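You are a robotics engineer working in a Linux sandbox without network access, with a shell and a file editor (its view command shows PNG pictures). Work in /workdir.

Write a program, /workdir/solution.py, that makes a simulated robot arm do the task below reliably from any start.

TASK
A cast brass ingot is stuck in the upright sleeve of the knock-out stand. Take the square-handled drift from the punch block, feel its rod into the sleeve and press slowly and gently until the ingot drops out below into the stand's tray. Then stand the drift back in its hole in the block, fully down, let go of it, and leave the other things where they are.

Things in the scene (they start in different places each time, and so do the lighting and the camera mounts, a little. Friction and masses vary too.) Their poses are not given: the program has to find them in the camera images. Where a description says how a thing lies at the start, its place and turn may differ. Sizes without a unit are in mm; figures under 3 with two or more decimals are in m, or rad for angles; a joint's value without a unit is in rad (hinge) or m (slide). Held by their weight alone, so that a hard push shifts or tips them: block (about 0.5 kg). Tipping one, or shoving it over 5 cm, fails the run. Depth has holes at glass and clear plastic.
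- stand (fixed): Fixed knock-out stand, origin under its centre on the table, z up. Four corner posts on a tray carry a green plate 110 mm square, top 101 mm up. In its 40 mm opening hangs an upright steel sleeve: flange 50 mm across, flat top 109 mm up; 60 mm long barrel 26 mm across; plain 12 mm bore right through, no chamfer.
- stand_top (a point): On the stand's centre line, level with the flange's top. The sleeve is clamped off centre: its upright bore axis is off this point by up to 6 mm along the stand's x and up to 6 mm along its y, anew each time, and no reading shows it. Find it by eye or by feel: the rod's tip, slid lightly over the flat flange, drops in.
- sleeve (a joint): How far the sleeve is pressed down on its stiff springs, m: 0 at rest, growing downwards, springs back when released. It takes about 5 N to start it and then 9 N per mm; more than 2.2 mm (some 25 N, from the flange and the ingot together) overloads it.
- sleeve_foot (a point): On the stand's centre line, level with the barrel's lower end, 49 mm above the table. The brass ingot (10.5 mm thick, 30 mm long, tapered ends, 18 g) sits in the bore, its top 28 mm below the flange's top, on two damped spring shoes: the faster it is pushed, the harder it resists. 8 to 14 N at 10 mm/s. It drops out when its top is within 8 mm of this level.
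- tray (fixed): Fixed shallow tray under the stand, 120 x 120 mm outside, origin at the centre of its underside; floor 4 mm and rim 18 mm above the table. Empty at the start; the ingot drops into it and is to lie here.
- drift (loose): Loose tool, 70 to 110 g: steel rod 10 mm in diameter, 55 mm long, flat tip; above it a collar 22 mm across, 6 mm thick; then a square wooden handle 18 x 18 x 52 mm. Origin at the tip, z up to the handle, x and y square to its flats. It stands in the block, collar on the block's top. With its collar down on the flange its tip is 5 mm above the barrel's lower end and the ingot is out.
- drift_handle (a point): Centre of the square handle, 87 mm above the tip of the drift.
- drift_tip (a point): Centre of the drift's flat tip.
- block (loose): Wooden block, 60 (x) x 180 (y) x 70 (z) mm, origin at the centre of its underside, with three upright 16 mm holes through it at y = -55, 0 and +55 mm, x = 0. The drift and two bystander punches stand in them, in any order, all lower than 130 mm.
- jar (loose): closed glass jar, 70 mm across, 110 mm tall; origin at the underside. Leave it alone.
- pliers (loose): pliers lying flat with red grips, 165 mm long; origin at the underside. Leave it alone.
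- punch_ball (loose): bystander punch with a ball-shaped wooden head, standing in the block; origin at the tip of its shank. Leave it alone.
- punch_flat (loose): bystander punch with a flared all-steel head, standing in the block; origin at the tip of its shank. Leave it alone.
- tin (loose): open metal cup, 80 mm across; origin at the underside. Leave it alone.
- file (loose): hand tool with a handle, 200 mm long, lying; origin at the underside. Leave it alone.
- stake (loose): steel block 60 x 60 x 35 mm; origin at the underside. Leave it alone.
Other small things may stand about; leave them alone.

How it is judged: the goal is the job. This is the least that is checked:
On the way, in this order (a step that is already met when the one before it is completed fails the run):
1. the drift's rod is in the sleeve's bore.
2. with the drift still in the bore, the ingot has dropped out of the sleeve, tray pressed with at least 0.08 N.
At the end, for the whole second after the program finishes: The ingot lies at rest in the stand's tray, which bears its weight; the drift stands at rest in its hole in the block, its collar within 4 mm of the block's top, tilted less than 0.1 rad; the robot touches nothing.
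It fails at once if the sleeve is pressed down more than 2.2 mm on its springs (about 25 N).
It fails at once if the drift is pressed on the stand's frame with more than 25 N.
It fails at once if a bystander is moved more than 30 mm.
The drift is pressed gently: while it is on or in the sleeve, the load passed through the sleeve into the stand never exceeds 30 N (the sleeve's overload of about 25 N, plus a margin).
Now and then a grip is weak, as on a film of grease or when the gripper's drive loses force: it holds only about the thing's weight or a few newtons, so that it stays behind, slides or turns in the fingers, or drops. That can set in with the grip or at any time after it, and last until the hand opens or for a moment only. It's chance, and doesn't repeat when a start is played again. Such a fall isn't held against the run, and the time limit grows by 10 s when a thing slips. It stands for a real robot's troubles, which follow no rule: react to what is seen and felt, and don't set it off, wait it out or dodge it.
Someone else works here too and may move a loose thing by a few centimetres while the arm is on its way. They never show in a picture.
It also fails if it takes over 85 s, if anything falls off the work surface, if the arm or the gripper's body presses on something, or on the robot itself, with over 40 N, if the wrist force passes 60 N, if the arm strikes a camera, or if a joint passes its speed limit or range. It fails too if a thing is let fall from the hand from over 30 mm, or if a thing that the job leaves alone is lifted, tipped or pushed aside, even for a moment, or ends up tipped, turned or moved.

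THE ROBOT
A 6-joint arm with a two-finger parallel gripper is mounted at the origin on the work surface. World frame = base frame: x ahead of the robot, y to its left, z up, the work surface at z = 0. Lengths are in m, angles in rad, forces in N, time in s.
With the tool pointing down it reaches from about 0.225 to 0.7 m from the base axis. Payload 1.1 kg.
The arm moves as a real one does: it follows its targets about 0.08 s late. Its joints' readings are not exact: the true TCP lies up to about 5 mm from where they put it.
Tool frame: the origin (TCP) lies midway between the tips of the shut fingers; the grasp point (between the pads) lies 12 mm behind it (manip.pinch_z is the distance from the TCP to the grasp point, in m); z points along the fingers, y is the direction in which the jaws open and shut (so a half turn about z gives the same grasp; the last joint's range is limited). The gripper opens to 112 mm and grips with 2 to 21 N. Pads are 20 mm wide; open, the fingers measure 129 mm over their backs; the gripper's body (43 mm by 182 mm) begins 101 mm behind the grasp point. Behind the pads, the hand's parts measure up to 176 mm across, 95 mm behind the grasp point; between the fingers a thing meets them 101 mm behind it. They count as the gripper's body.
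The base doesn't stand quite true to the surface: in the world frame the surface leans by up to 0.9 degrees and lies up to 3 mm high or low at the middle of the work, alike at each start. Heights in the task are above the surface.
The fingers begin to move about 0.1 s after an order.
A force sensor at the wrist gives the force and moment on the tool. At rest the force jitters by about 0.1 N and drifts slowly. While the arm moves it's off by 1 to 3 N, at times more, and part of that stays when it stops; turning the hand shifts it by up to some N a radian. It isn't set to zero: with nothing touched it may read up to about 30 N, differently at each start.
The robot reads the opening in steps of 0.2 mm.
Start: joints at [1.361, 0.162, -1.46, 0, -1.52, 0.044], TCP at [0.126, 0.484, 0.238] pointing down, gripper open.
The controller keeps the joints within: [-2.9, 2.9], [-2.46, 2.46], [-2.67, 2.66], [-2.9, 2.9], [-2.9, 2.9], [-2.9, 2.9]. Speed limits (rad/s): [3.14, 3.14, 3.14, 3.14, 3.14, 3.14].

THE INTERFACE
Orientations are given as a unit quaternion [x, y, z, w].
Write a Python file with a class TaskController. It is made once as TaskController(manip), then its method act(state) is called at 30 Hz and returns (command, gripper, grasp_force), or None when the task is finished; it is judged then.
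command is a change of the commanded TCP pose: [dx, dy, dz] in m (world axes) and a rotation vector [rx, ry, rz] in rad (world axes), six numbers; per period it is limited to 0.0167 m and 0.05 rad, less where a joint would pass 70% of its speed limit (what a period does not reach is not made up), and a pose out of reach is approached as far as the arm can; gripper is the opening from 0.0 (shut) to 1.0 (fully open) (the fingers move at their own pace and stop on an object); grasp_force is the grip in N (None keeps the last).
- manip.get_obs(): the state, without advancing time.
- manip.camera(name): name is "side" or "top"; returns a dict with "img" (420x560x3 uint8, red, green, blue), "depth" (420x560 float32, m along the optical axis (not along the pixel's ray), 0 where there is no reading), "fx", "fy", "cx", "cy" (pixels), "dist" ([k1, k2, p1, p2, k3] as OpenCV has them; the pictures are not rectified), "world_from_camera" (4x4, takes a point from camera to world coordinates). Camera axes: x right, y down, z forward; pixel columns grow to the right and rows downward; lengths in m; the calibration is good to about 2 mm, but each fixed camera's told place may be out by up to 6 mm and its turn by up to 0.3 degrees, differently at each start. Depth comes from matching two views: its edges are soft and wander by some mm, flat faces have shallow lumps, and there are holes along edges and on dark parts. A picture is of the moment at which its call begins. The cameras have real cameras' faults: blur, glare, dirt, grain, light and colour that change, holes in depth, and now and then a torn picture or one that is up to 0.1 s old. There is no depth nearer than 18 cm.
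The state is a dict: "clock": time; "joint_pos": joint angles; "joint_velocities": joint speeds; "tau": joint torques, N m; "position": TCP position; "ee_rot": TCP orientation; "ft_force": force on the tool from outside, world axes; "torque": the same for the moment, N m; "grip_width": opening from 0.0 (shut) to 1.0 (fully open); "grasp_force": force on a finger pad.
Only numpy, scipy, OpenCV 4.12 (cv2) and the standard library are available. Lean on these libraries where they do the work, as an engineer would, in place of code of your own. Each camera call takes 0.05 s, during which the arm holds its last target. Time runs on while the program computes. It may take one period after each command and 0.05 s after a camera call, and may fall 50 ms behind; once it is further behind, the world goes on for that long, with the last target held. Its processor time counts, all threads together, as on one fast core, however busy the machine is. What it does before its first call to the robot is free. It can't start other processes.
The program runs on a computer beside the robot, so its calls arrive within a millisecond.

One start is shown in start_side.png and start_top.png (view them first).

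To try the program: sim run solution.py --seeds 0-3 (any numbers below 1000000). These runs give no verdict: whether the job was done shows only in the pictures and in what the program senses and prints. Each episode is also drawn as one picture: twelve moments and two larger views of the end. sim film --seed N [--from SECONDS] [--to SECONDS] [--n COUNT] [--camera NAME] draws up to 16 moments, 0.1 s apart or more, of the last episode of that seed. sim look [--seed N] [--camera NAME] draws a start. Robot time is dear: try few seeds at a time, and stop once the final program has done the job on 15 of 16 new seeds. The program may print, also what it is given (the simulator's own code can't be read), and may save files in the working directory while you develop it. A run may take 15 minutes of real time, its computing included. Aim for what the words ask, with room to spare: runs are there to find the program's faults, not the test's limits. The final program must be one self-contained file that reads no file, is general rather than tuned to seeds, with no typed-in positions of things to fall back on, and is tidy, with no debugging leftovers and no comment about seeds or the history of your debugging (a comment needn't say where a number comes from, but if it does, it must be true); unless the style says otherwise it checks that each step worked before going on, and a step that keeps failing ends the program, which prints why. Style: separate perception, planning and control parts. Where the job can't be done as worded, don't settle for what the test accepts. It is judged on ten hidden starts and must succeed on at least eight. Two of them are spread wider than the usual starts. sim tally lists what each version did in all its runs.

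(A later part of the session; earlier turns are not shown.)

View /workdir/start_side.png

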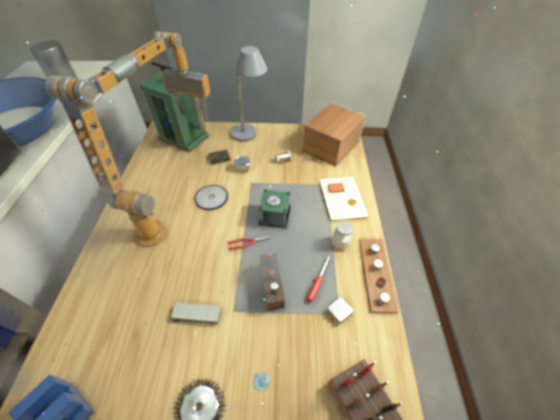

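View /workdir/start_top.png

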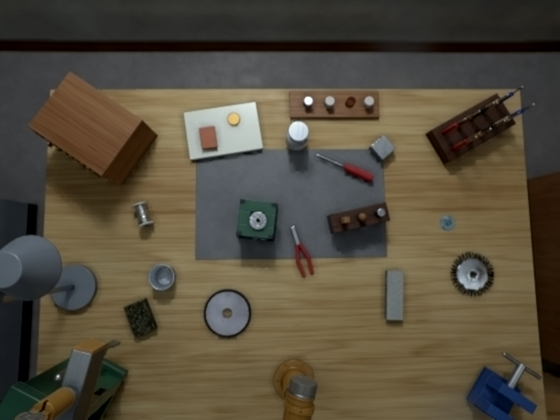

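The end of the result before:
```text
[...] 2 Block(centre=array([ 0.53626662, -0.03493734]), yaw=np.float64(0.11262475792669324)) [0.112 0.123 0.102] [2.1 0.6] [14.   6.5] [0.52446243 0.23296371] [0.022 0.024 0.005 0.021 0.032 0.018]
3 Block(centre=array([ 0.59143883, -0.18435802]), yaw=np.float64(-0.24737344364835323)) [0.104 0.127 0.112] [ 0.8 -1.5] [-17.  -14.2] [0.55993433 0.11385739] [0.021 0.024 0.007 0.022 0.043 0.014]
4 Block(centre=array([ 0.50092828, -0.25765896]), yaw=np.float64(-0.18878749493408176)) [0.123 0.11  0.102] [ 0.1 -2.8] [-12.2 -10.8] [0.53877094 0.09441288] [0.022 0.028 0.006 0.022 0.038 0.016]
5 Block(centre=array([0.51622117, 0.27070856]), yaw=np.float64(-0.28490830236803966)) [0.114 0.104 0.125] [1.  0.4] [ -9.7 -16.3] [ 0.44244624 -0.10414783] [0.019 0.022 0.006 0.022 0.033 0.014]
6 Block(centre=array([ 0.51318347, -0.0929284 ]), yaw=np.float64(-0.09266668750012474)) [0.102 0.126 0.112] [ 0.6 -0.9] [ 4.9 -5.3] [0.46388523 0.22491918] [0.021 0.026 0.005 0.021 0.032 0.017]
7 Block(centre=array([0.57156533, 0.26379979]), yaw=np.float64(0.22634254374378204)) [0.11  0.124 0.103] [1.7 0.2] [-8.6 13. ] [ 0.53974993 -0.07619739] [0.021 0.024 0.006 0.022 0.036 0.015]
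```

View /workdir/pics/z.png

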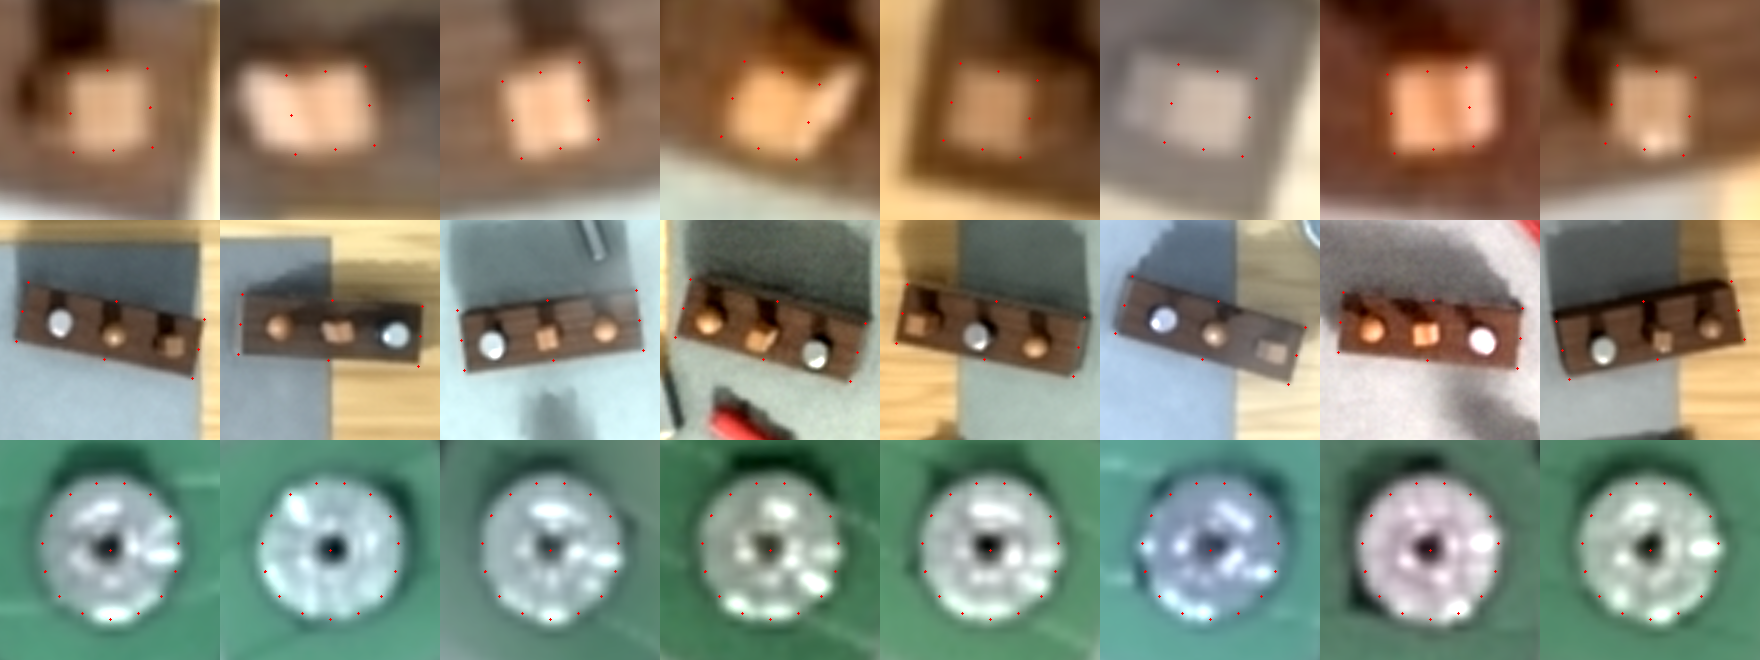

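```bash
cd /workdir; cat dev/perc.py > dev/exp1.py; cat >> dev/exp1.py <<'E'

import pickle
class TaskController:
    def __init__(s,m):
        s.m=m; s.g=s.run(); s.log=[]; s.pics={}; s.tag=''; s.w=1.0; s.F=21; s.p=None
    def act(s,st):
        s.st=st
        if s.p is None:
            s.p=st['position'].copy(); s.R=Rotation.from_quat(st['ee_rot'])
        p0,R0=s.p.copy(),s.R
        try: next(s.g)
        except StopIteration:
            pickle.dump((s.log,s.pics),open('data/exp_%d.pkl'%round(s.bore[0]*1e3),'wb')); return None
        s.log.append(dict(st,tag=s.tag,cmd=s.p.copy(),cq=s.R.as_quat(),w=s.w))
        return np.r_[s.p-p0,(s.R*R0.inv()).as_rotvec()],s.w,s.F
    def rot(s,yaw):
        z=-s.T.up; x=np.r_[unit(yaw),0]; x-=z*(x@z); x/=np.linalg.norm(x)
        return Rotation.from_matrix(np.c_[x,np.cross(z,x),z])
    def move(s,p,R=None,v=.25):
        p0,R0=s.p.copy(),s.R; rv=(R*R0.inv()).as_rotvec() if R is not None else np.zeros(3)
        n=int(30*max(1.875*np.linalg.norm(p-p0)/v,1.875*np.linalg.norm(rv)/1.3,.4))
        for i in range(1,n+1):
            u=i/n; u=u**3*(10-15*u+6*u*u)
            s.p=p0+(p-p0)*u; s.R=Rotation.from_rotvec(rv*u)*R0; yield
    def wait(s,t):
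        for i in range(int(t*30)): yield
    def pic(s,n): s.pics[n]={c:[s.m.camera(c) for i in range(3)] for c in('top','side')}
    def run(s):
        sh=[s.m.camera('top') for i in range(4)]; cam=Camera(sh[0]); v=View(cam,sh); s.T=T=v.table
        b=find_block(v); k=np.argmax(head_heights(v,b))-1; c,y=find_handle(v,b.hole(k)); s.bore=find_bore(v)
        y=b.yaw+wrap(y-b.yaw,np.pi/2); print(c,y,s.bore)
        s.pic('start')
        s.tag='go'; yield from s.move(T.point(c-[.07,0],.17),s.rot(y),.35); yield from s.wait(.4); s.pic('back')
        s.w=.05/.112
        yield from s.move(T.point(c,.15)); yield from s.wait(.4); s.pic('hover')
        s.tag='down'; yield from s.move(T.point(c,.09),v=.08); yield from s.wait(.6); s.pic('down')
        s.tag='close'; s.F=3
        while s.w>.012/.112:
            s.w-=.0005/.112; yield
        yield from s.wait(.5); s.tag='hard'; s.w=0;s.F=21; yield from s.wait(.6)
        s.tag='open'; s.w=.05/.112; yield from s.wait(.6)
        s.tag='turn'; yield from s.move(T.point(c,.14)); yield from s.move(T.point(c,.14),s.rot(y+np.pi/2+.2)); yield from s.move(T.point(c,.085),v=.08);yield from s.wait(.6)
        s.tag='close2'; s.F=3
        while s.w>.012/.112:
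            s.w-=.0005/.112; yield
        yield from s.wait(.5); s.tag='hard2'; s.w=0;s.F=21; yield from s.wait(.6)
        s.tag='lift'; yield from s.move(T.point(c,.22),v=.15); yield from s.wait(.5); s.pic('lift')
        s.tag='carry'; yield from s.move(T.point(s.bore+[.012,0],.22)); yield from s.move(T.point(s.bore+[.012,0],.109+.07+.012)); yield from s.wait(.6); s.pic('stand')
        s.tag='touch'; f0=s.st['ft_force'].copy()
        for i in range(150):
            s.p=s.p-[0,0,.005/30]; yield
            if s.st['ft_force'][2]-f0[2]>3: break
        s.tag='rest'; yield from s.wait(.7)
        s.tag='slide'; c0=s.p.copy()
        for i in range(150):
            a=i/30*2.5; s.p=np.r_[c0[:2]+.003*(unit(a)-[1,0]),s.p[2]+np.clip((s.st['ft_force'][2]-f0[2]-3)*.00002,-.0002,.0002)]; yield
        s.tag='up'; yield from s.move(s.p+[0,0,.005]); yield from s.wait(.5)
        s.tag='airslide'; c0=s.p.copy()
        for i in range(100):
            a=i/30*2.5; s.p=np.r_[c0[:2]+.003*(unit(a)-[1,0]),s.p[2]]; yield
E
cat > dev/plot.py <<'E'
import numpy as np,cv2,pickle,sys
def plot(log,t0,t1,out):
    L=[l for l in log if t0<=l['clock']<=t1]; t=np.array([l['clock'] for l in L]); A=lambda k:np.array([l[k] for l in L])
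    pos=A('position')
    ch=[('F',A('ft_force')-A('ft_force')[0]),('M',A('torque')-A('torque')[0]),('cmd-pos mm',(A('cmd')-pos)*1e3),('pos mm',(pos-pos[0])*1e3),('w mm, gf',np.c_[np.minimum(A('grip_width')*112,50),A('grasp_force')])]
    W,H=1700,230; im=np.full((H*len(ch)+30,W,3),255,'u1'); X=(60+(t-t[0])/(t[-1]-t[0])*(W-70)).astype(int)
    for i,(n,v) in enumerate(ch):
        lo,hi=v.min(),v.max()+1e-6; Y=lambda y:(i*H+H-10-(y-lo)/(hi-lo)*(H-20)).astype(int)
        st=10**np.floor(np.log10((hi-lo)/3)); st*= 2 if (hi-lo)/st>10 else 1; st*=2.5 if (hi-lo)/st>10 else 1
        for g in np.arange(np.ceil(lo/st)*st,hi,st):
            y=int(Y(np.array(g))); cv2.line(im,(60,y),(W,y),(225,)*3); cv2.putText(im,'%.3g'%round(g,6),(2,y+4),0,.4,(0,0,0))
        for j in range(v.shape[1]): cv2.polylines(im,[np.c_[X,Y(v[:,j])].astype('i4')],False,[(0,0,255),(0,160,0),(255,0,0)][j],1,cv2.LINE_AA)
        cv2.putText(im,n,(70,i*H+20),0,.6,(0,0,0)); cv2.line(im,(0,i*H+H),(W,i*H+H),(0,0,0))
    n=0
    for i in range(len(L)):
        if i==0 or L[i]['tag']!=L[i-1]['tag']:
            n+=1; cv2.line(im,(X[i],0),(X[i],H*5),(170,)*3); cv2.putText(im,'%s %.1f'%(L[i]['tag'],t[i]),(X[i],H*5+12+13*(n%2)),0,.4,(0,0,0))
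    cv2.imwrite(out,im)
if __name__=='__main__':
    plot(pickle.load(open(sys.argv[1],'rb'))[0],float(sys.argv[2]),float(sys.argv[3]),sys.argv[4] if len(sys.argv)>4 else 'pics/p.png')
E
sim run dev/exp1.py --seeds 0; ls data pics
```

```text
seed 0: ran (40.66 s, 0.06 s of it while the program computed)
  peaks (forces smoothed over 0.04 s; joint_speed as a share of its limit): {'wrist_N': 5.94, 'joint_speed': 0.42}
  printed:
    [ 0.53837799 -0.03429253] 0.24718339891644447 [0.52446444 0.23296405]
seed 0 drawn, picture: /workdir/pics/film_9_0.png
1 run
data:
cap0.pkl
cap1.pkl
cap2.pkl
cap3.pkl
cap4.pkl
cap5.pkl
cap6.pkl
cap7.pkl
exp_524.pkl

pics:
all_side.png
all_top.png
film_9_0.png
z.png
```

```bash
cd /workdir; python3 dev/plot.py data/exp_524.pkl 0 21 pics/p.png; python3 dev/plot.py data/exp_524.pkl 21 41 pics/p2.png; python3 - <<'E'
import pickle,cv2,numpy as np
log,p=pickle.load(open('data/exp_524.pkl','rb'))
r=[]
for c,(x0,y0) in(('top',(190,130)),('side',(190,130))):
    r.append(np.hstack([cv2.resize(p[n][c][0]['img'][y0:y0+190,x0:x0+190,::-1],None,fx=2,fy=2,interpolation=cv2.INTER_CUBIC) for n in('back','hover','down','lift','stand')]))
cv2.imwrite('pics/z.png',np.vstack(r))
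E
```

View /workdir/pics/z.png

View /workdir/pics/p.png

View /workdir/pics/p2.png

View /workdir/pics/film_9_0.png

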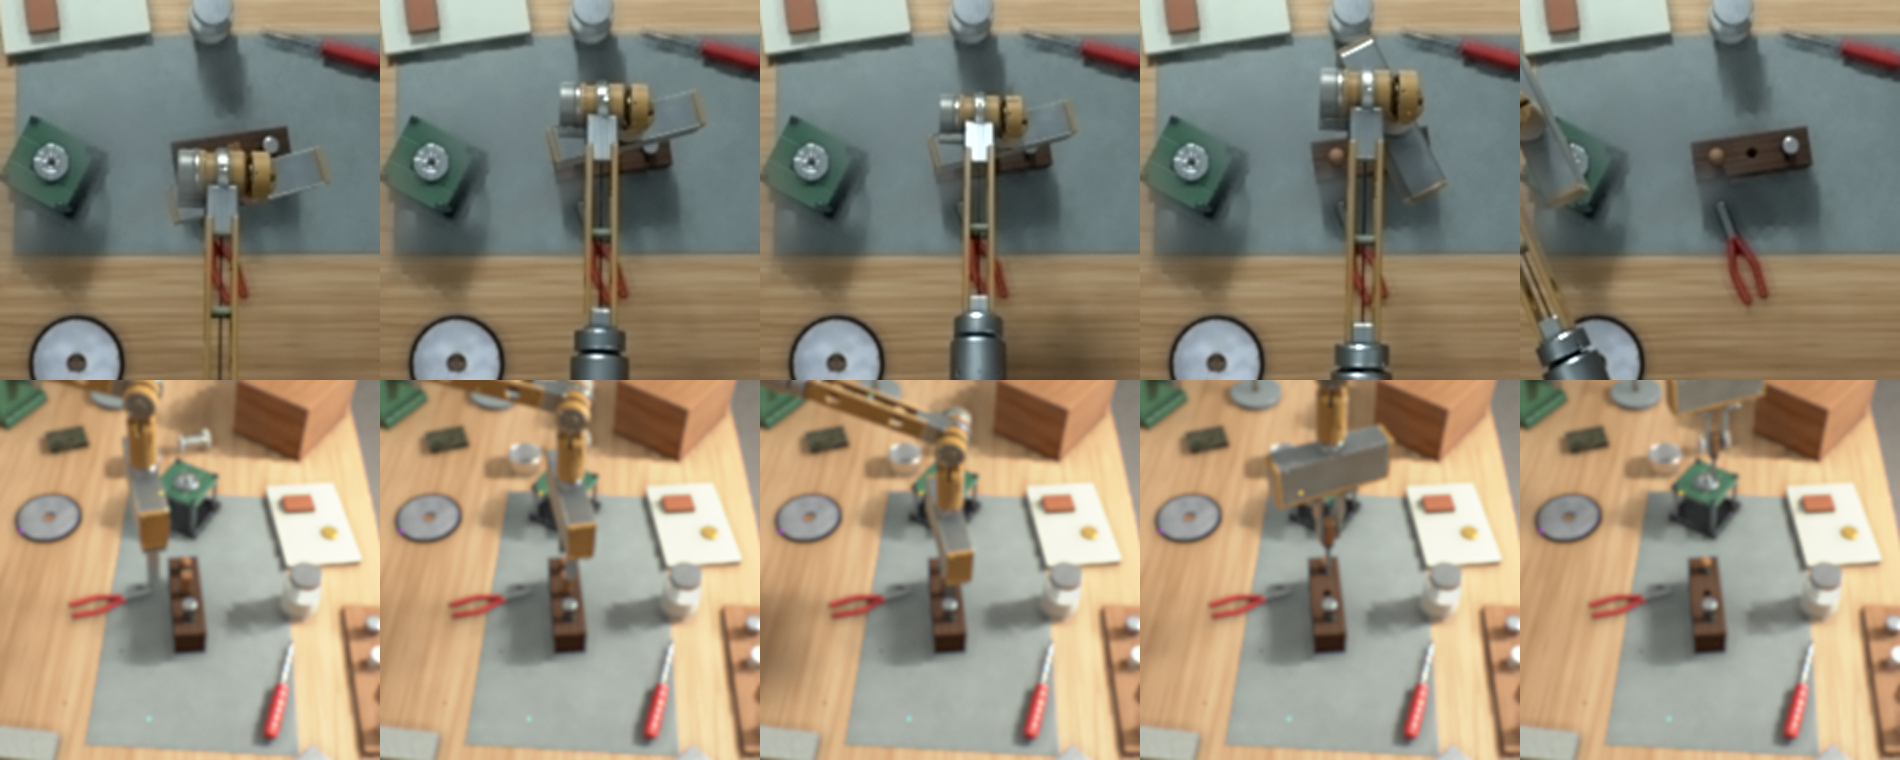

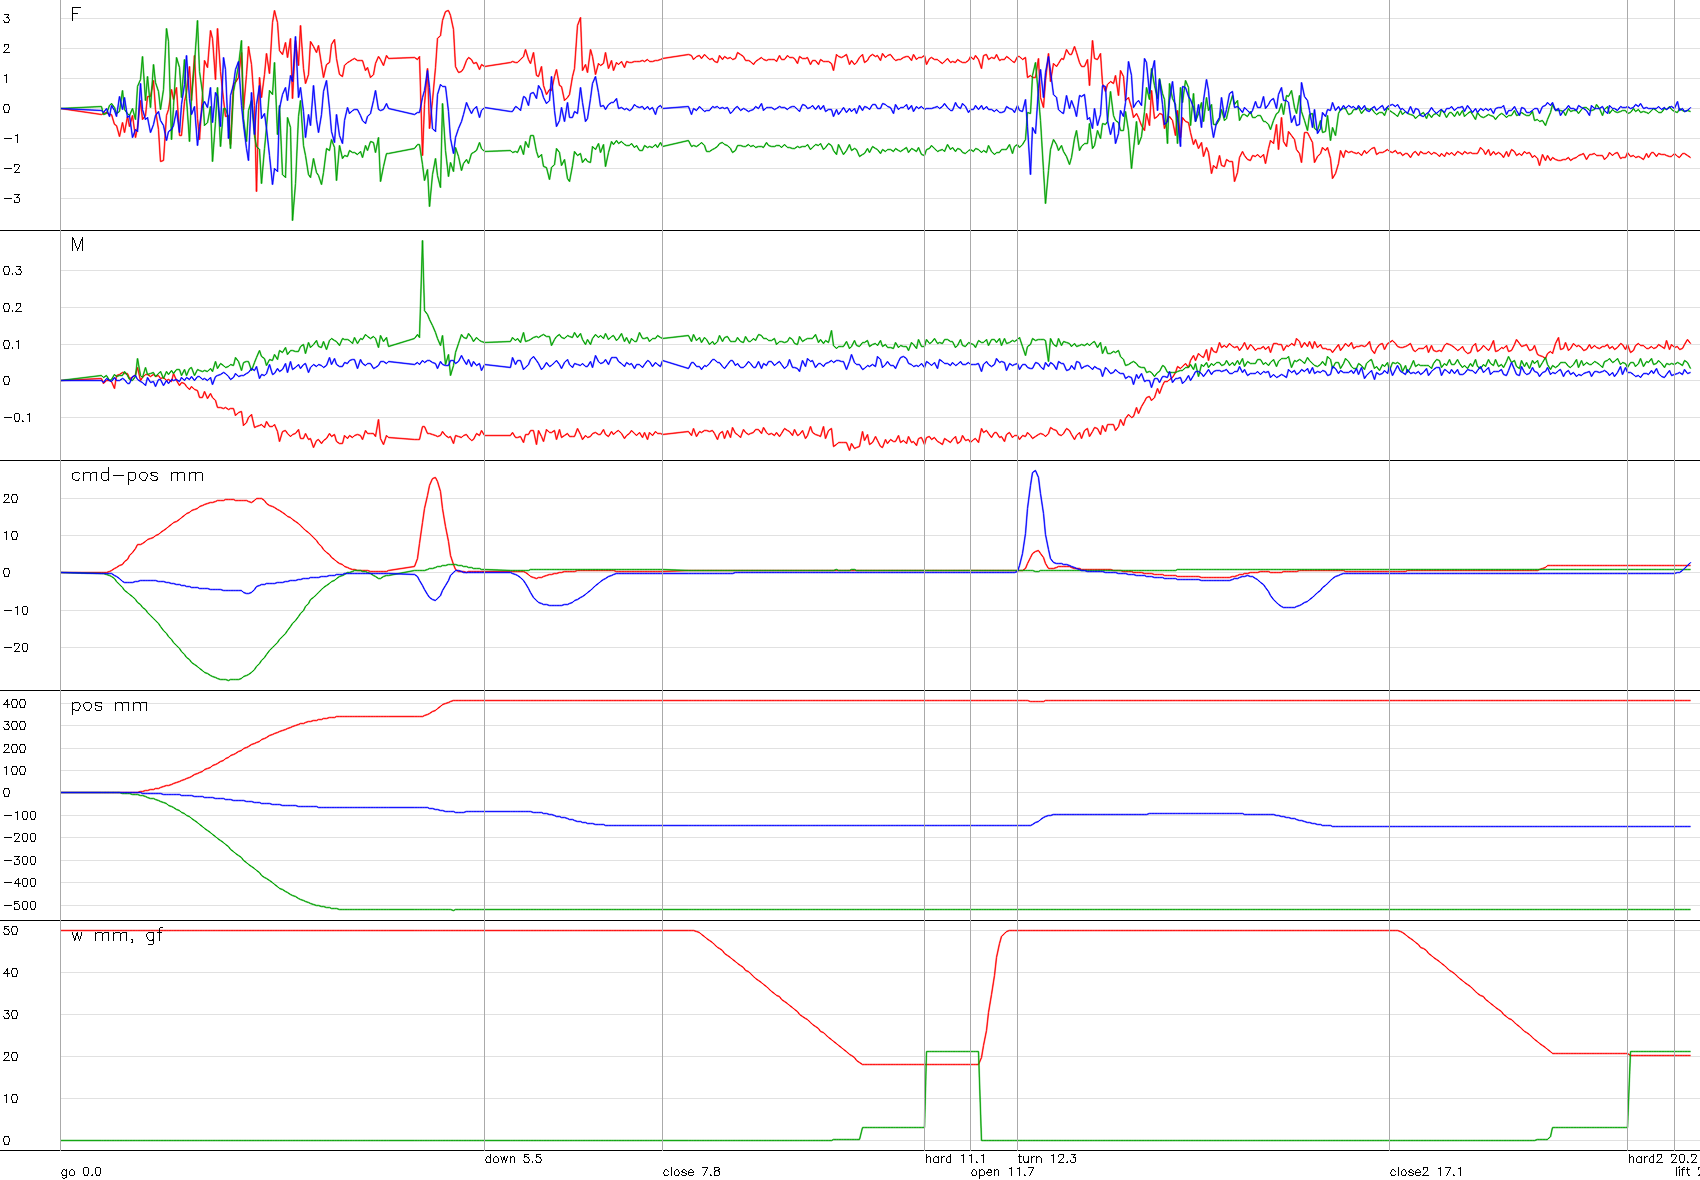

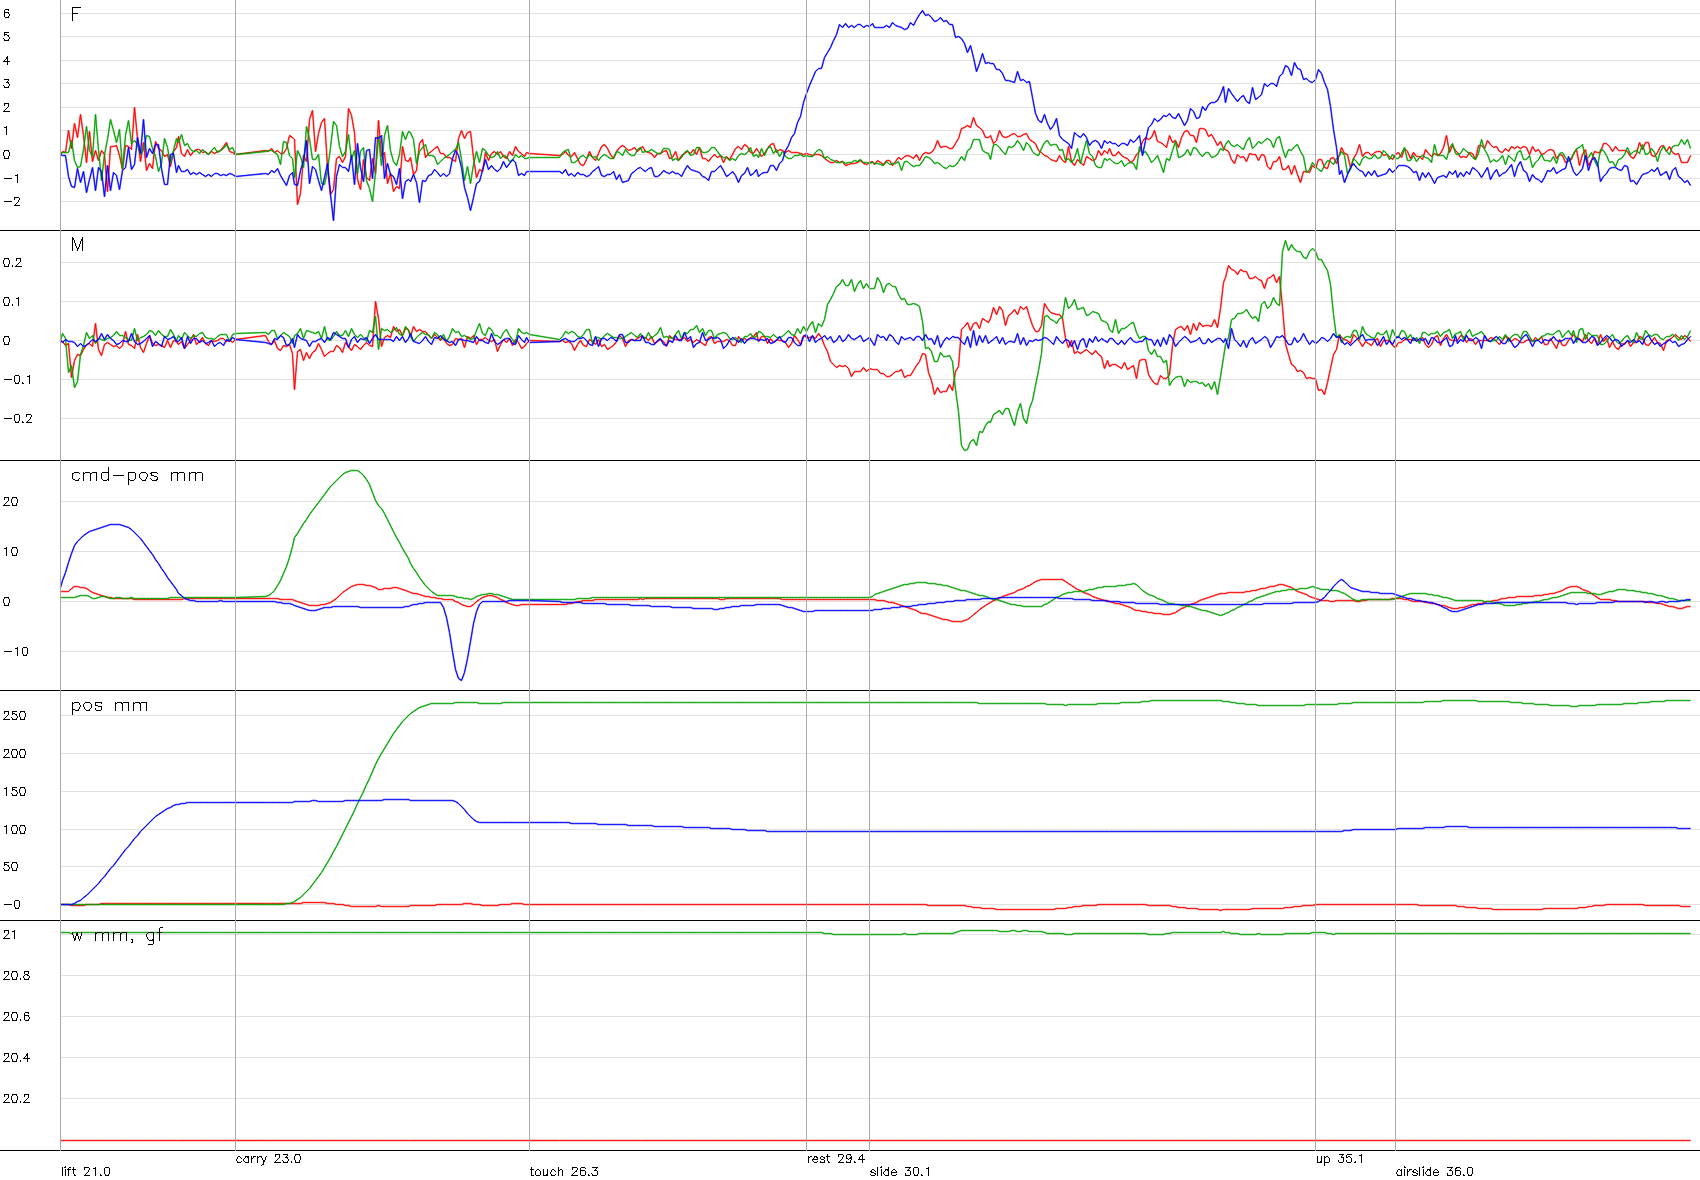

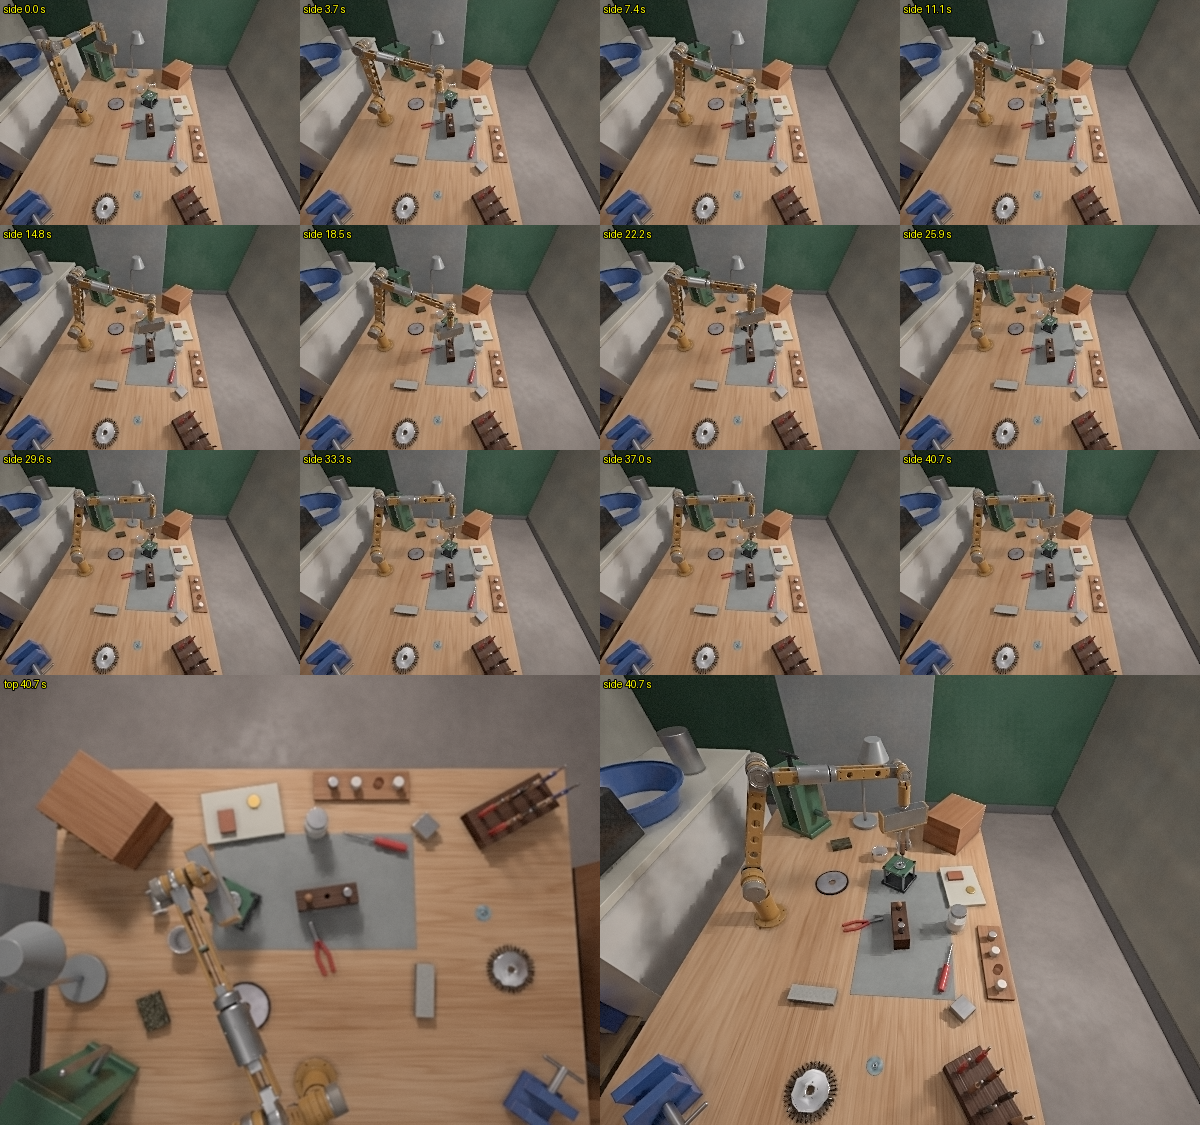

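```bash
cd /workdir; python3 - <<'E'
import pickle,cv2,numpy as np
from scipy.spatial.transform import Rotation as R
np.set_printoptions(precision=2,suppress=True,linewidth=200,floatmode='fixed')
log,p=pickle.load(open('data/exp_524.pkl','rb'))
def show(a,b,st):
    L=[l for l in log if a<l['clock']<b][::st]; l0=L[0]
    for l in L: print('%.2f'%l['clock'],l['tag'],'cmd',(l['cmd']-l0['cmd'])*1e3,'pos',(l['position']-l0['cmd'])*1e3,'rot',(R.from_quat(l['ee_rot'])*R.from_quat(l['cq']).inv()).as_rotvec()*1e3,'F',l['ft_force']-l0['ft_force'],'M',(l['torque']-l0['torque'])*10,'w %.1f %.2f'%(l['grip_width']*112,l['grasp_force']))
show(9.8,10.5,1);print();show(18.9,19.4,1);print(); show(28.6,39,4)
E
```

```text
9.83 close cmd [0.00 0.00 0.00] pos [-0.59 -0.72 -0.06] rot [-3.59  2.46  2.60] F [0.00 0.00 0.00] M [0.00 0.00 0.00] w 25.5 0.00
9.87 close cmd [0.00 0.00 0.00] pos [-0.59 -0.72 -0.07] rot [-3.58  2.47  2.61] F [-0.00  0.05 -0.21] M [-0.32  0.09  0.07] w 25.1 0.00
9.90 close cmd [0.00 0.00 0.00] pos [-0.59 -0.72 -0.07] rot [-3.59  2.47  2.60] F [-0.02  0.18 -0.14] M [-0.10  0.03  0.12] w 24.4 0.00
9.93 close cmd [0.00 0.00 0.00] pos [-0.59 -0.72 -0.07] rot [-3.58  2.46  2.60] F [-0.08  0.14 -0.15] M [-0.06  0.36  0.17] w 24.0 0.00
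9.97 close cmd [0.00 0.00 0.00] pos [-0.58 -0.74 -0.07] rot [-3.65  2.44  2.61] F [-0.30 -0.05 -0.38] M [-0.54 -0.06  0.10] w 23.5 0.08
10.00 close cmd [0.00 0.00 0.00] pos [-0.55 -0.77 -0.05] rot [-3.65  2.36  2.55] F [ 0.24 -0.17 -0.15] M [-0.49 -0.12  0.15] w 23.1 0.08
10.03 close cmd [0.00 0.00 0.00] pos [-0.56 -0.74 -0.06] rot [-3.63  2.40  2.59] F [ 0.16  0.18 -0.30] M [-0.44 -0.09  0.16] w 22.4 0.08
10.07 close cmd [0.00 0.00 0.00] pos [-0.56 -0.74 -0.06] rot [-3.63  2.39  2.59] F [ 0.11 -0.03 -0.17] M [-0.43 -0.07  0.14] w 22.0 0.06
10.10 close cmd [0.00 0.00 0.00] pos [-0.56 -0.76 -0.06] rot [-3.64  2.39  2.56] F [ 0.14 -0.16 -0.07] M [-0.42 -0.08  0.14] w 21.5 0.07
10.13 close cmd [0.00 0.00 0.00] pos [-0.56 -0.74 -0.06] rot [-3.63  2.39  2.59] F [ 0.21 -0.05 -0.26] M [-0.43  0.06 -0.08] w 21.1 0.07
10.17 close cmd [0.00 0.00 0.00] pos [-0.57 -0.76 -0.07] rot [-3.66  2.42  2.59] F [-0.10  0.15 -0.11] M [-0.63 -0.13  0.15] w 20.4 0.09
10.20 close cmd [0.00 0.00 0.00] pos [-0.58 -0.78 -0.07] rot [-3.66  2.44  2.54] F [ 0.02 -0.04 -0.22] M [-0.46 -0.08  0.32] w 20.0 0.08
10.23 close cmd [0.00 0.00 0.00] pos [-0.58 -0.78 -0.07] rot [-3.65  2.43  2.55] F [-0.10  0.04 -0.13] M [-0.58  0.10  0.11] w 19.6 0.08
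10.27 close cmd [0.00 0.00 0.00] pos [-0.58 -0.77 -0.06] rot [-3.65  2.43  2.58] F [-0.05 -0.01 -0.27] M [-0.55 -0.05  0.06] w 18.9 0.08
10.30 close cmd [0.00 0.00 0.00] pos [-0.58 -0.75 -0.07] rot [-3.64  2.44  2.60] F [ 0.12 -0.22 -0.03] M [-0.53 -0.08  0.05] w 18.5 0.07
10.33 close cmd [0.00 0.00 0.00] pos [-0.58 -0.74 -0.07] rot [-3.61  2.43  2.60] F [ 0.24 -0.15 -0.18] M [-0.14  0.04 -0.07] w 18.0 2.99
10.37 close cmd [0.00 0.00 0.00] pos [-0.58 -0.74 -0.06] rot [-3.63  2.44  2.65] F [-0.04 -0.13 -0.05] M [-0.38  0.02 -0.05] w 18.0 2.99
10.40 close cmd [0.00 0.00 0.00] pos [-0.58 -0.74 -0.07] rot [-3.61  2.44  2.62] F [ 0.02  0.03 -0.09] M [-0.21  0.10  0.03] w 18.0 2.99
10.43 close cmd [0.00 0.00 0.00] pos [-0.58 -0.74 -0.07] rot [-3.61  2.45  2.62] F [ 0.16 -0.11 -0.16] M [-0.48 -0.08 -0.01] w 18.0 2.99
10.47 close cmd [0.00 0.00 0.00] pos [-0.58 -0.74 -0.07] rot [-3.62  2.45  2.63] F [0.24 0.10 0.01] M [-0.43 -0.03  0.05] w 18.0 2.99

18.93 close2 cmd [0.00 0.00 0.00] pos [-0.56 -0.84  0.10] rot [-1.43 -4.01  2.49] F [0.00 0.00 0.00] M [0.00 0.00 0.00] w 25.1 0.00
18.97 close2 cmd [0.00 0.00 0.00] pos [-0.56 -0.84  0.10] rot [-1.43 -4.01  2.49] F [-0.17  0.14  0.08] M [0.03 0.23 0.16] w 24.4 0.00
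19.00 close2 cmd [0.00 0.00 0.00] pos [-0.56 -0.84  0.10] rot [-1.43 -4.01  2.49] F [-0.09 -0.18  0.12] M [0.13 0.13 0.05] w 24.0 0.00
19.03 close2 cmd [0.00 0.00 0.00] pos [-0.69 -0.87  0.09] rot [-1.45 -3.59  2.46] F [-0.21 -0.12  0.12] M [-0.10  0.22  0.01] w 23.5 0.05
19.07 close2 cmd [0.00 0.00 0.00] pos [-0.96 -0.88  0.09] rot [-1.42 -2.74  2.42] F [-0.42 -0.21 -0.05] M [-0.13  0.02 -0.09] w 23.1 0.04
19.10 close2 cmd [0.00 0.00 0.00] pos [-1.25 -0.86  0.09] rot [-1.38 -1.83  2.45] F [-0.05 -0.18  0.20] M [-0.17  0.16  0.03] w 22.4 0.03
19.13 close2 cmd [0.00 0.00 0.00] pos [-1.54 -0.83  0.09] rot [-1.36 -0.88  2.50] F [-0.28 -0.35  0.24] M [-0.23  0.32  0.04] w 22.0 0.04
19.17 close2 cmd [0.00 0.00 0.00] pos [-1.85 -0.82  0.08] rot [-1.32  0.09  2.51] F [-0.10 -0.13  0.34] M [-0.10  0.12  0.15] w 21.5 0.03
19.20 close2 cmd [0.00 0.00 0.00] pos [-2.01 -0.81  0.08] rot [-1.27  0.60  2.46] F [-0.27  0.10  0.24] M [-0.02 -0.03 -0.02] w 21.1 0.89
19.23 close2 cmd [0.00 0.00 0.00] pos [-1.95 -0.80  0.08] rot [-1.29  0.41  2.46] F [-0.16  0.36  0.32] M [-0.08  0.07  0.03] w 20.7 3.00
19.27 close2 cmd [0.00 0.00 0.00] pos [-1.95 -0.80  0.08] rot [-1.29  0.41  2.47] F [-0.22  0.18  0.06] M [0.18 0.03 0.01] w 20.7 3.00
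19.30 close2 cmd [0.00 0.00 0.00] pos [-1.96 -0.80  0.08] rot [-1.29  0.42  2.46] F [-0.27  0.16  0.12] M [0.36 0.09 0.07] w 20.7 3.00
19.33 close2 cmd [0.00 0.00 0.00] pos [-1.95 -0.80  0.08] rot [-1.28  0.42  2.46] F [-0.25  0.17 -0.10] M [0.04 0.16 0.09] w 20.7 3.00
19.37 close2 cmd [0.00 0.00 0.00] pos [-1.95 -0.80  0.08] rot [-1.29  0.42  2.46] F [-0.23  0.12  0.07] M [ 0.05  0.16 -0.10] w 20.7 3.00

28.63 touch cmd [0.00 0.00 0.00] pos [-0.54 -0.80  0.86] rot [-1.23 -4.38  2.51] F [0.00 0.00 0.00] M [0.00 0.00 0.00] w 20.0 21.01
28.77 touch cmd [ 0.00  0.00 -0.67] pos [-0.54 -0.80  0.04] rot [-1.35 -4.14  2.51] F [-0.18 -0.13  0.11] M [ 0.11  0.14 -0.01] w 20.0 21.01
28.90 touch cmd [ 0.00  0.00 -1.33] pos [-0.54 -0.79 -0.69] rot [-1.39 -4.04  2.50] F [-0.17 -0.09  0.15] M [ 0.09  0.16 -0.07] w 20.0 21.01
29.03 touch cmd [ 0.00  0.00 -2.00] pos [-0.54 -0.80 -1.37] rot [-1.40 -4.01  2.50] F [-0.13  0.15  0.21] M [ 0.02  0.14 -0.05] w 20.0 21.01
29.17 touch cmd [ 0.00  0.00 -2.67] pos [-0.50 -0.80 -1.56] rot [-1.36 -4.25  2.50] F [-0.05 -0.24  1.27] M [-0.17  0.31  0.02] w 20.0 21.01
29.30 touch cmd [ 0.00  0.00 -3.33] pos [-0.50 -0.82 -1.59] rot [-1.33 -4.42  2.51] F [-0.16 -0.05  2.50] M [-0.10  0.24 -0.19] w 20.0 21.01
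29.43 rest cmd [ 0.00  0.00 -3.50] pos [-0.50 -0.84 -1.61] rot [-1.30 -4.62  2.52] F [-0.24 -0.12  4.15] M [0.09 0.55 0.06] w 20.0 21.01
29.57 rest cmd [ 0.00  0.00 -3.50] pos [-0.48 -0.84 -1.63] rot [-1.27 -4.83  2.52] F [-0.38 -0.22  5.01] M [-0.14  0.59  0.07] w 20.0 21.01
29.70 rest cmd [ 0.00  0.00 -3.50] pos [-0.37 -0.85 -1.65] rot [-1.16 -5.30  2.50] F [-0.45 -0.39  5.99] M [-0.69  1.43 -0.05] w 20.0 21.00
29.83 rest cmd [ 0.00  0.00 -3.50] pos [-0.36 -0.84 -1.66] rot [-1.14 -5.35  2.50] F [-0.66 -0.39  6.30] M [-0.72  1.46  0.09] w 20.0 21.00
29.97 rest cmd [ 0.00  0.00 -3.50] pos [-0.36 -0.84 -1.66] rot [-1.14 -5.34  2.51] F [-0.48 -0.25  6.42] M [-0.79  1.58  0.07] w 20.0 21.00
30.10 slide cmd [-0.01  0.25 -3.37] pos [-0.36 -0.84 -1.66] rot [-1.14 -5.35  2.50] F [-0.53 -0.41  6.45] M [-0.74  1.38 -0.12] w 20.0 21.00
30.23 slide cmd [-0.26  1.21 -3.12] pos [-0.38 -0.82 -1.66] rot [-1.18 -5.34  2.57] F [-0.63 -0.51  6.28] M [-0.83  1.28  0.06] w 20.0 21.00
30.37 slide cmd [-0.80  2.04 -2.86] pos [-0.37 -0.83 -1.66] rot [-1.15 -5.32  1.00] F [-0.51 -0.42  6.37] M [-0.79  1.43 -0.09] w 20.0 21.00
30.50 slide cmd [-1.59  2.65 -2.62] pos [-0.44 -0.78 -1.66] rot [-1.22 -5.18 -0.48] F [-0.27 -0.37  6.27] M [-0.89  0.97 -0.00] w 20.0 21.00
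30.63 slide cmd [-2.54  2.96 -2.34] pos [-0.45 -0.81 -1.67] rot [-1.19 -5.19 -1.97] F [-0.45 -0.51  6.84] M [-0.54  0.92  0.03] w 20.0 21.00
30.77 slide cmd [-3.53  2.95 -2.05] pos [-0.80 -0.62 -1.67] rot [-1.05 -5.83 -2.42] F [-0.14 -0.26  6.74] M [-1.03 -0.22  0.01] w 20.0 21.00
30.90 slide cmd [-4.47  2.61 -1.78] pos [-0.99 -0.62 -1.65] rot [-0.41 -7.82 -2.69] F [ 0.14 -0.61  6.55] M [-1.29 -0.35 -0.08] w 20.0 21.00
31.03 slide cmd [-5.25  1.99 -1.53] pos [-1.23 -0.67 -1.65] rot [ 0.61 -9.68 -2.79] F [ 0.25 -0.50  5.89] M [-0.80 -1.20  0.02] w 20.0 21.01
31.17 slide cmd [-5.77  1.14 -1.33] pos [-2.19 -0.82 -1.65] rot [ 0.86 -9.55 -2.51] F [1.00 0.13 5.24] M [ 0.46 -2.71  0.03] w 20.0 21.02
31.30 slide cmd [-5.99  0.17 -1.19] pos [-4.37 -1.12 -1.67] rot [-0.57 -6.45 -1.13] F [0.95 0.58 4.77] M [ 0.30 -2.28  0.08] w 20.0 21.02
31.43 slide cmd [-5.89 -0.81 -1.05] pos [-5.75 -1.43 -1.68] rot [-1.40 -4.56  0.96] F [ 0.60 -0.27  4.76] M [ 0.57 -2.03 -0.09] w 20.0 21.02
31.57 slide cmd [-5.46 -1.71 -0.94] pos [-6.41 -1.70 -1.68] rot [-1.84 -3.39  2.71] F [0.54 0.08 4.34] M [ 0.77 -1.82  0.01] w 20.0 21.02
31.70 slide cmd [-4.77 -2.43 -0.88] pos [-6.56 -1.76 -1.68] rot [-1.90 -2.94  4.39] F [0.69 0.32 3.97] M [ 0.80 -2.10 -0.10] w 20.0 21.02
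31.83 slide cmd [-3.87 -2.87 -0.80] pos [-6.79 -1.85 -1.68] rot [-2.25 -2.24  6.04] F [0.67 0.44 3.96] M [ 0.87 -2.05 -0.17] w 20.0 21.02
31.97 slide cmd [-2.89 -3.00 -0.81] pos [-7.16 -1.98 -1.66] rot [-2.77 -0.71  7.27] F [-0.06 -0.09  2.35] M [ 0.23 -0.72 -0.07] w 20.0 21.01
32.10 slide cmd [-1.91 -2.80 -0.88] pos [-6.27 -2.78 -1.65] rot [-2.90  1.03  5.78] F [-0.43  0.32  1.96] M [ 0.71  0.60 -0.10] w 20.0 21.00
32.23 slide cmd [-1.06 -2.29 -0.98] pos [-5.37 -3.72 -1.65] rot [-4.18  3.69  3.93] F [-0.49  0.16  1.55] M [ 0.57  0.64 -0.13] w 20.0 21.00
32.37 slide cmd [-0.42 -1.52 -1.12] pos [-3.18 -3.44 -1.62] rot [-3.06  1.04  2.82] F [-0.69 -0.20  1.84] M [-0.33  1.10 -0.07] w 20.0 21.00
32.50 slide cmd [-0.06 -0.60 -1.24] pos [-1.66 -2.78 -1.60] rot [-2.22 -0.91  2.32] F [-0.31  0.53  1.64] M [-0.23  0.69 -0.24] w 20.0 21.00
32.63 slide cmd [-0.03  0.40 -1.38] pos [-0.66 -2.37 -1.58] rot [-2.01 -2.17  0.88] F [-0.06 -0.60  1.39] M [-0.36  0.74 -0.08] w 20.0 21.00
32.77 slide cmd [-0.32  1.35 -1.52] pos [-0.29 -1.60 -1.57] rot [-1.90 -3.12  0.27] F [ 0.02 -0.22  1.46] M [-0.66  0.34 -0.01] w 20.0 21.00
32.90 slide cmd [-0.91  2.15 -1.67] pos [-0.27 -1.03 -1.56] rot [-1.65 -3.70 -0.63] F [-0.24 -0.31  1.36] M [-0.72  0.35 -0.05] w 20.0 21.00
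33.03 slide cmd [-1.73  2.72 -1.81] pos [-0.19 -0.79 -1.56] rot [-1.41 -4.18 -2.04] F [-0.47 -0.42  1.40] M [-0.63  0.52 -0.09] w 20.0 21.00
33.17 slide cmd [-2.69  2.98 -1.96] pos [-0.62  1.13 -1.54] rot [-1.08 -5.32 -0.03] F [0.52 0.08 1.49] M [-0.50  0.16  0.03] w 20.0 21.00
33.30 slide cmd [-3.68  2.92 -2.03] pos [-1.31  2.28 -1.55] rot [-0.39 -7.08  1.31] F [ 0.36 -0.10  2.29] M [-1.13 -0.35 -0.03] w 20.0 21.00
33.43 slide cmd [-4.60  2.54 -2.08] pos [-1.93  2.86 -1.54] rot [  1.07 -10.09   2.13] F [ 0.60 -0.32  2.66] M [-0.86 -1.09  0.09] w 20.0 21.00
33.57 slide cmd [-5.34  1.87 -2.14] pos [-3.86  2.58 -1.57] rot [ 0.43 -8.38  2.98] F [ 0.50 -0.12  2.40] M [ 0.35 -0.87 -0.04] w 20.0 21.01
33.70 slide cmd [-5.83  1.00 -2.19] pos [-5.48  2.19 -1.59] rot [-0.29 -6.91  3.60] F [0.57 0.24 2.71] M [ 0.43 -1.00 -0.09] w 20.0 21.01
33.83 slide cmd [-6.00  0.02 -2.24] pos [-6.57  1.90 -1.61] rot [-0.70 -6.12  5.27] F [0.84 0.03 2.75] M [ 0.37 -1.10 -0.13] w 20.0 21.01
33.97 slide cmd [-5.84 -0.96 -2.24] pos [-7.22  1.72 -1.62] rot [-0.94 -5.70  7.20] F [ 0.17 -0.07  3.21] M [ 0.33 -1.32  0.00] w 20.0 21.01
34.10 slide cmd [-5.37 -1.84 -2.21] pos [-7.10  0.31 -1.65] rot [-0.55 -4.63  6.17] F [-0.09  0.52  3.69] M [ 1.92  0.14 -0.26] w 20.0 21.01
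34.23 slide cmd [-4.64 -2.51 -2.20] pos [-6.46 -1.60 -1.66] rot [-0.79 -4.14  4.49] F [-0.33  0.24  3.34] M [ 1.81  0.75 -0.21] w 20.0 21.00
34.37 slide cmd [-3.73 -2.91 -2.19] pos [-5.86 -3.20 -1.67] rot [-0.95 -3.88  3.12] F [-0.21  0.22  3.76] M [1.59 0.63 0.02] w 20.0 21.00
34.50 slide cmd [-2.74 -2.99 -2.17] pos [-5.40 -4.23 -1.68] rot [-1.32 -3.14  2.41] F [-0.26  0.53  3.90] M [1.33 1.07 0.05] w 20.0 21.00
34.63 slide cmd [-1.77 -2.74 -2.11] pos [-4.94 -4.65 -1.69] rot [-2.67 -0.29  2.18] F [-0.53  0.62  3.80] M [1.48 1.00 0.04] w 20.0 21.00
34.77 slide cmd [-0.95 -2.19 -2.01] pos [-3.90 -4.56 -1.70] rot [-3.43  0.57  1.96] F [-0.67  0.17  4.60] M [-0.35  2.34 -0.16] w 20.0 21.00
34.90 slide cmd [-0.34 -1.39 -1.90] pos [-2.15 -3.94 -1.67] rot [-2.96 -1.45  1.91] F [-1.43  0.06  4.50] M [-0.78  2.33 -0.03] w 20.0 21.01
35.03 slide cmd [-0.03 -0.45 -1.83] pos [-0.88 -3.35 -1.66] rot [-2.40 -2.67  1.24] F [-0.69 -0.39  3.98] M [-0.98  2.41 -0.06] w 20.0 21.01
35.17 up cmd [-0.03 -0.45 -0.78] pos [-0.26 -2.83 -1.64] rot [-2.15 -3.32  0.49] F [-0.77 -0.51  3.96] M [-1.38  1.96 -0.01] w 20.0 21.01
35.30 up cmd [-0.03 -0.45  2.12] pos [-0.23 -2.57 -1.58] rot [-2.28 -2.63  0.51] F [-0.60 -0.22  1.18] M [-0.22  0.13  0.02] w 20.0 21.00
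35.43 up cmd [-0.03 -0.45  3.17] pos [-0.26 -1.67 -0.18] rot [-2.17 -2.67  1.78] F [-0.23 -0.88  0.07] M [ 0.00  0.17 -0.10] w 20.0 21.00
35.57 up cmd [-0.03 -0.45  3.17] pos [-0.05 -0.75  0.96] rot [-1.62 -3.84  3.02] F [ 0.23 -0.54  0.20] M [-0.02  0.08  0.03] w 20.0 21.00
35.70 up cmd [-0.03 -0.45  3.17] pos [-0.38 -0.89  1.31] rot [-2.14 -2.72  3.05] F [-0.26 -0.24  0.02] M [-0.12  0.13 -0.04] w 20.0 21.00
35.83 up cmd [-0.03 -0.45  3.17] pos [-0.48 -0.91  1.53] rot [-2.28 -2.36  2.98] F [-0.25  0.11  0.05] M [-0.01  0.21  0.04] w 20.0 21.00
35.97 airslide cmd [-0.03 -0.45  3.17] pos [-0.58 -0.98  1.77] rot [-2.34 -2.26  2.97] F [-0.22 -0.22  0.24] M [-0.18  0.16 -0.01] w 20.0 21.00
36.10 airslide cmd [-0.20  0.53  3.17] pos [-0.51 -0.95  2.50] rot [-1.95 -3.15  2.48] F [-0.09 -0.33  0.39] M [ 0.02  0.12 -0.04] w 20.0 21.00
36.23 airslide cmd [-0.68  1.41  3.17] pos [-0.68 -0.21  2.99] rot [-1.59 -3.80  2.14] F [-0.32 -0.18 -0.21] M [-0.03 -0.01 -0.00] w 20.0 21.00
36.37 airslide cmd [-1.41  2.08  3.17] pos [-1.10  0.72  3.45] rot [-1.24 -4.46  2.19] F [-0.32 -0.38 -0.07] M [-0.11  0.24  0.01] w 20.0 21.00
36.50 airslide cmd [-2.33  2.47  3.17] pos [-1.47  1.59  4.30] rot [-0.59 -5.76  2.30] F [ 0.07 -0.10  0.01] M [ 0.04  0.26 -0.05] w 20.0 21.00
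36.63 airslide cmd [-3.32  2.54  3.17] pos [-1.86  2.24  5.21] rot [ 0.29 -7.53  2.39] F [-0.06  0.01  0.24] M [0.01 0.23 0.06] w 20.0 21.00
36.77 airslide cmd [-4.28  2.28  3.17] pos [-3.33  2.04  4.48] rot [-0.36 -6.15  2.43] F [-0.36  0.09  0.20] M [-0.06  0.24  0.06] w 20.0 21.00
36.90 airslide cmd [-5.11  1.72  3.17] pos [-4.68  1.51  3.83] rot [-0.93 -4.97  2.45] F [ 0.16 -0.01  0.14] M [-0.00  0.23 -0.03] w 20.0 21.00
37.03 airslide cmd [-5.70  0.92  3.17] pos [-5.75  0.99  3.53] rot [-1.21 -4.41  2.44] F [ 0.23 -0.39 -0.14] M [ 0.08  0.03 -0.09] w 20.0 21.00
37.17 airslide cmd [-6.00 -0.02  3.17] pos [-6.58  0.59  3.41] rot [-1.30 -4.19  3.11] F [-0.13 -0.08  0.11] M [ 0.01  0.07 -0.13] w 20.0 21.00
37.30 airslide cmd [-5.98 -1.02  3.17] pos [-6.87 -0.29  3.35] rot [-1.37 -4.11  3.58] F [ 0.04 -0.35 -0.01] M [ 0.05  0.20 -0.23] w 20.0 21.00
37.43 airslide cmd [-5.63 -1.95  3.17] pos [-6.66 -1.57  3.32] rot [-1.43 -4.08  3.22] F [ 0.09 -0.27  0.15] M [0.01 0.29 0.09] w 20.0 21.00
37.57 airslide cmd [-4.99 -2.72  3.17] pos [-6.16 -2.79  3.31] rot [-1.46 -4.08  2.76] F [-0.01 -0.27 -0.17] M [-0.00  0.07 -0.04] w 20.0 21.00
37.70 airslide cmd [-4.14 -3.23  3.17] pos [-5.70 -3.84  3.32] rot [-1.48 -4.11  2.46] F [ 0.01 -0.34  0.16] M [ 0.05  0.21 -0.06] w 20.0 21.00
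37.83 airslide cmd [-3.17 -3.44  3.17] pos [-5.43 -4.69  3.32] rot [-1.62 -3.85  2.33] F [-0.25  0.02  0.28] M [-0.12  0.14 -0.05] w 20.0 21.00
37.97 airslide cmd [-2.18 -3.32  3.17] pos [-5.14 -5.17  3.65] rot [-2.59 -1.84  2.33] F [-0.15 -0.06  0.19] M [ 0.15  0.31 -0.14] w 20.0 21.00
38.10 airslide cmd [-1.29 -2.89  3.17] pos [-3.49 -4.64  3.60] rot [-2.18 -2.71  2.35] F [-0.01 -0.24  0.84] M [ 0.14  0.09 -0.11] w 20.0 21.00
38.23 airslide cmd [-0.59 -2.18  3.17] pos [-1.45 -3.68  3.42] rot [-0.96 -5.30  2.34] F [-0.11 -0.57  0.53] M [-0.10  0.18 -0.18] w 20.0 21.00
38.37 airslide cmd [-0.15 -1.29  3.17] pos [-0.50 -3.22  3.30] rot [-0.99 -5.21  2.30] F [ 0.13 -0.38  0.30] M [-0.18  0.15  0.03] w 20.0 21.00
38.50 airslide cmd [-0.04 -0.30  3.17] pos [-0.07 -2.63  3.24] rot [-1.10 -4.70  1.29] F [-0.03 -0.22  0.24] M [-0.07  0.04 -0.20] w 20.0 21.00
38.63 airslide cmd [-0.25  0.68  3.17] pos [-0.21 -1.46  3.24] rot [-1.22 -4.37  1.50] F [-0.39  0.10 -0.20] M [-0.05 -0.00 -0.02] w 20.0 21.00
38.77 airslide cmd [-0.77  1.52  3.17] pos [-0.69 -0.22  3.26] rot [-1.27 -4.20  1.94] F [ 0.28 -0.05  0.07] M [-0.10  0.33  0.02] w 20.0 21.00
38.90 airslide cmd [-1.54  2.16  3.17] pos [-1.18  0.90  3.26] rot [-1.25 -4.16  2.30] F [-0.11 -0.34  0.33] M [-0.05  0.21 -0.10] w 20.0 21.00
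```

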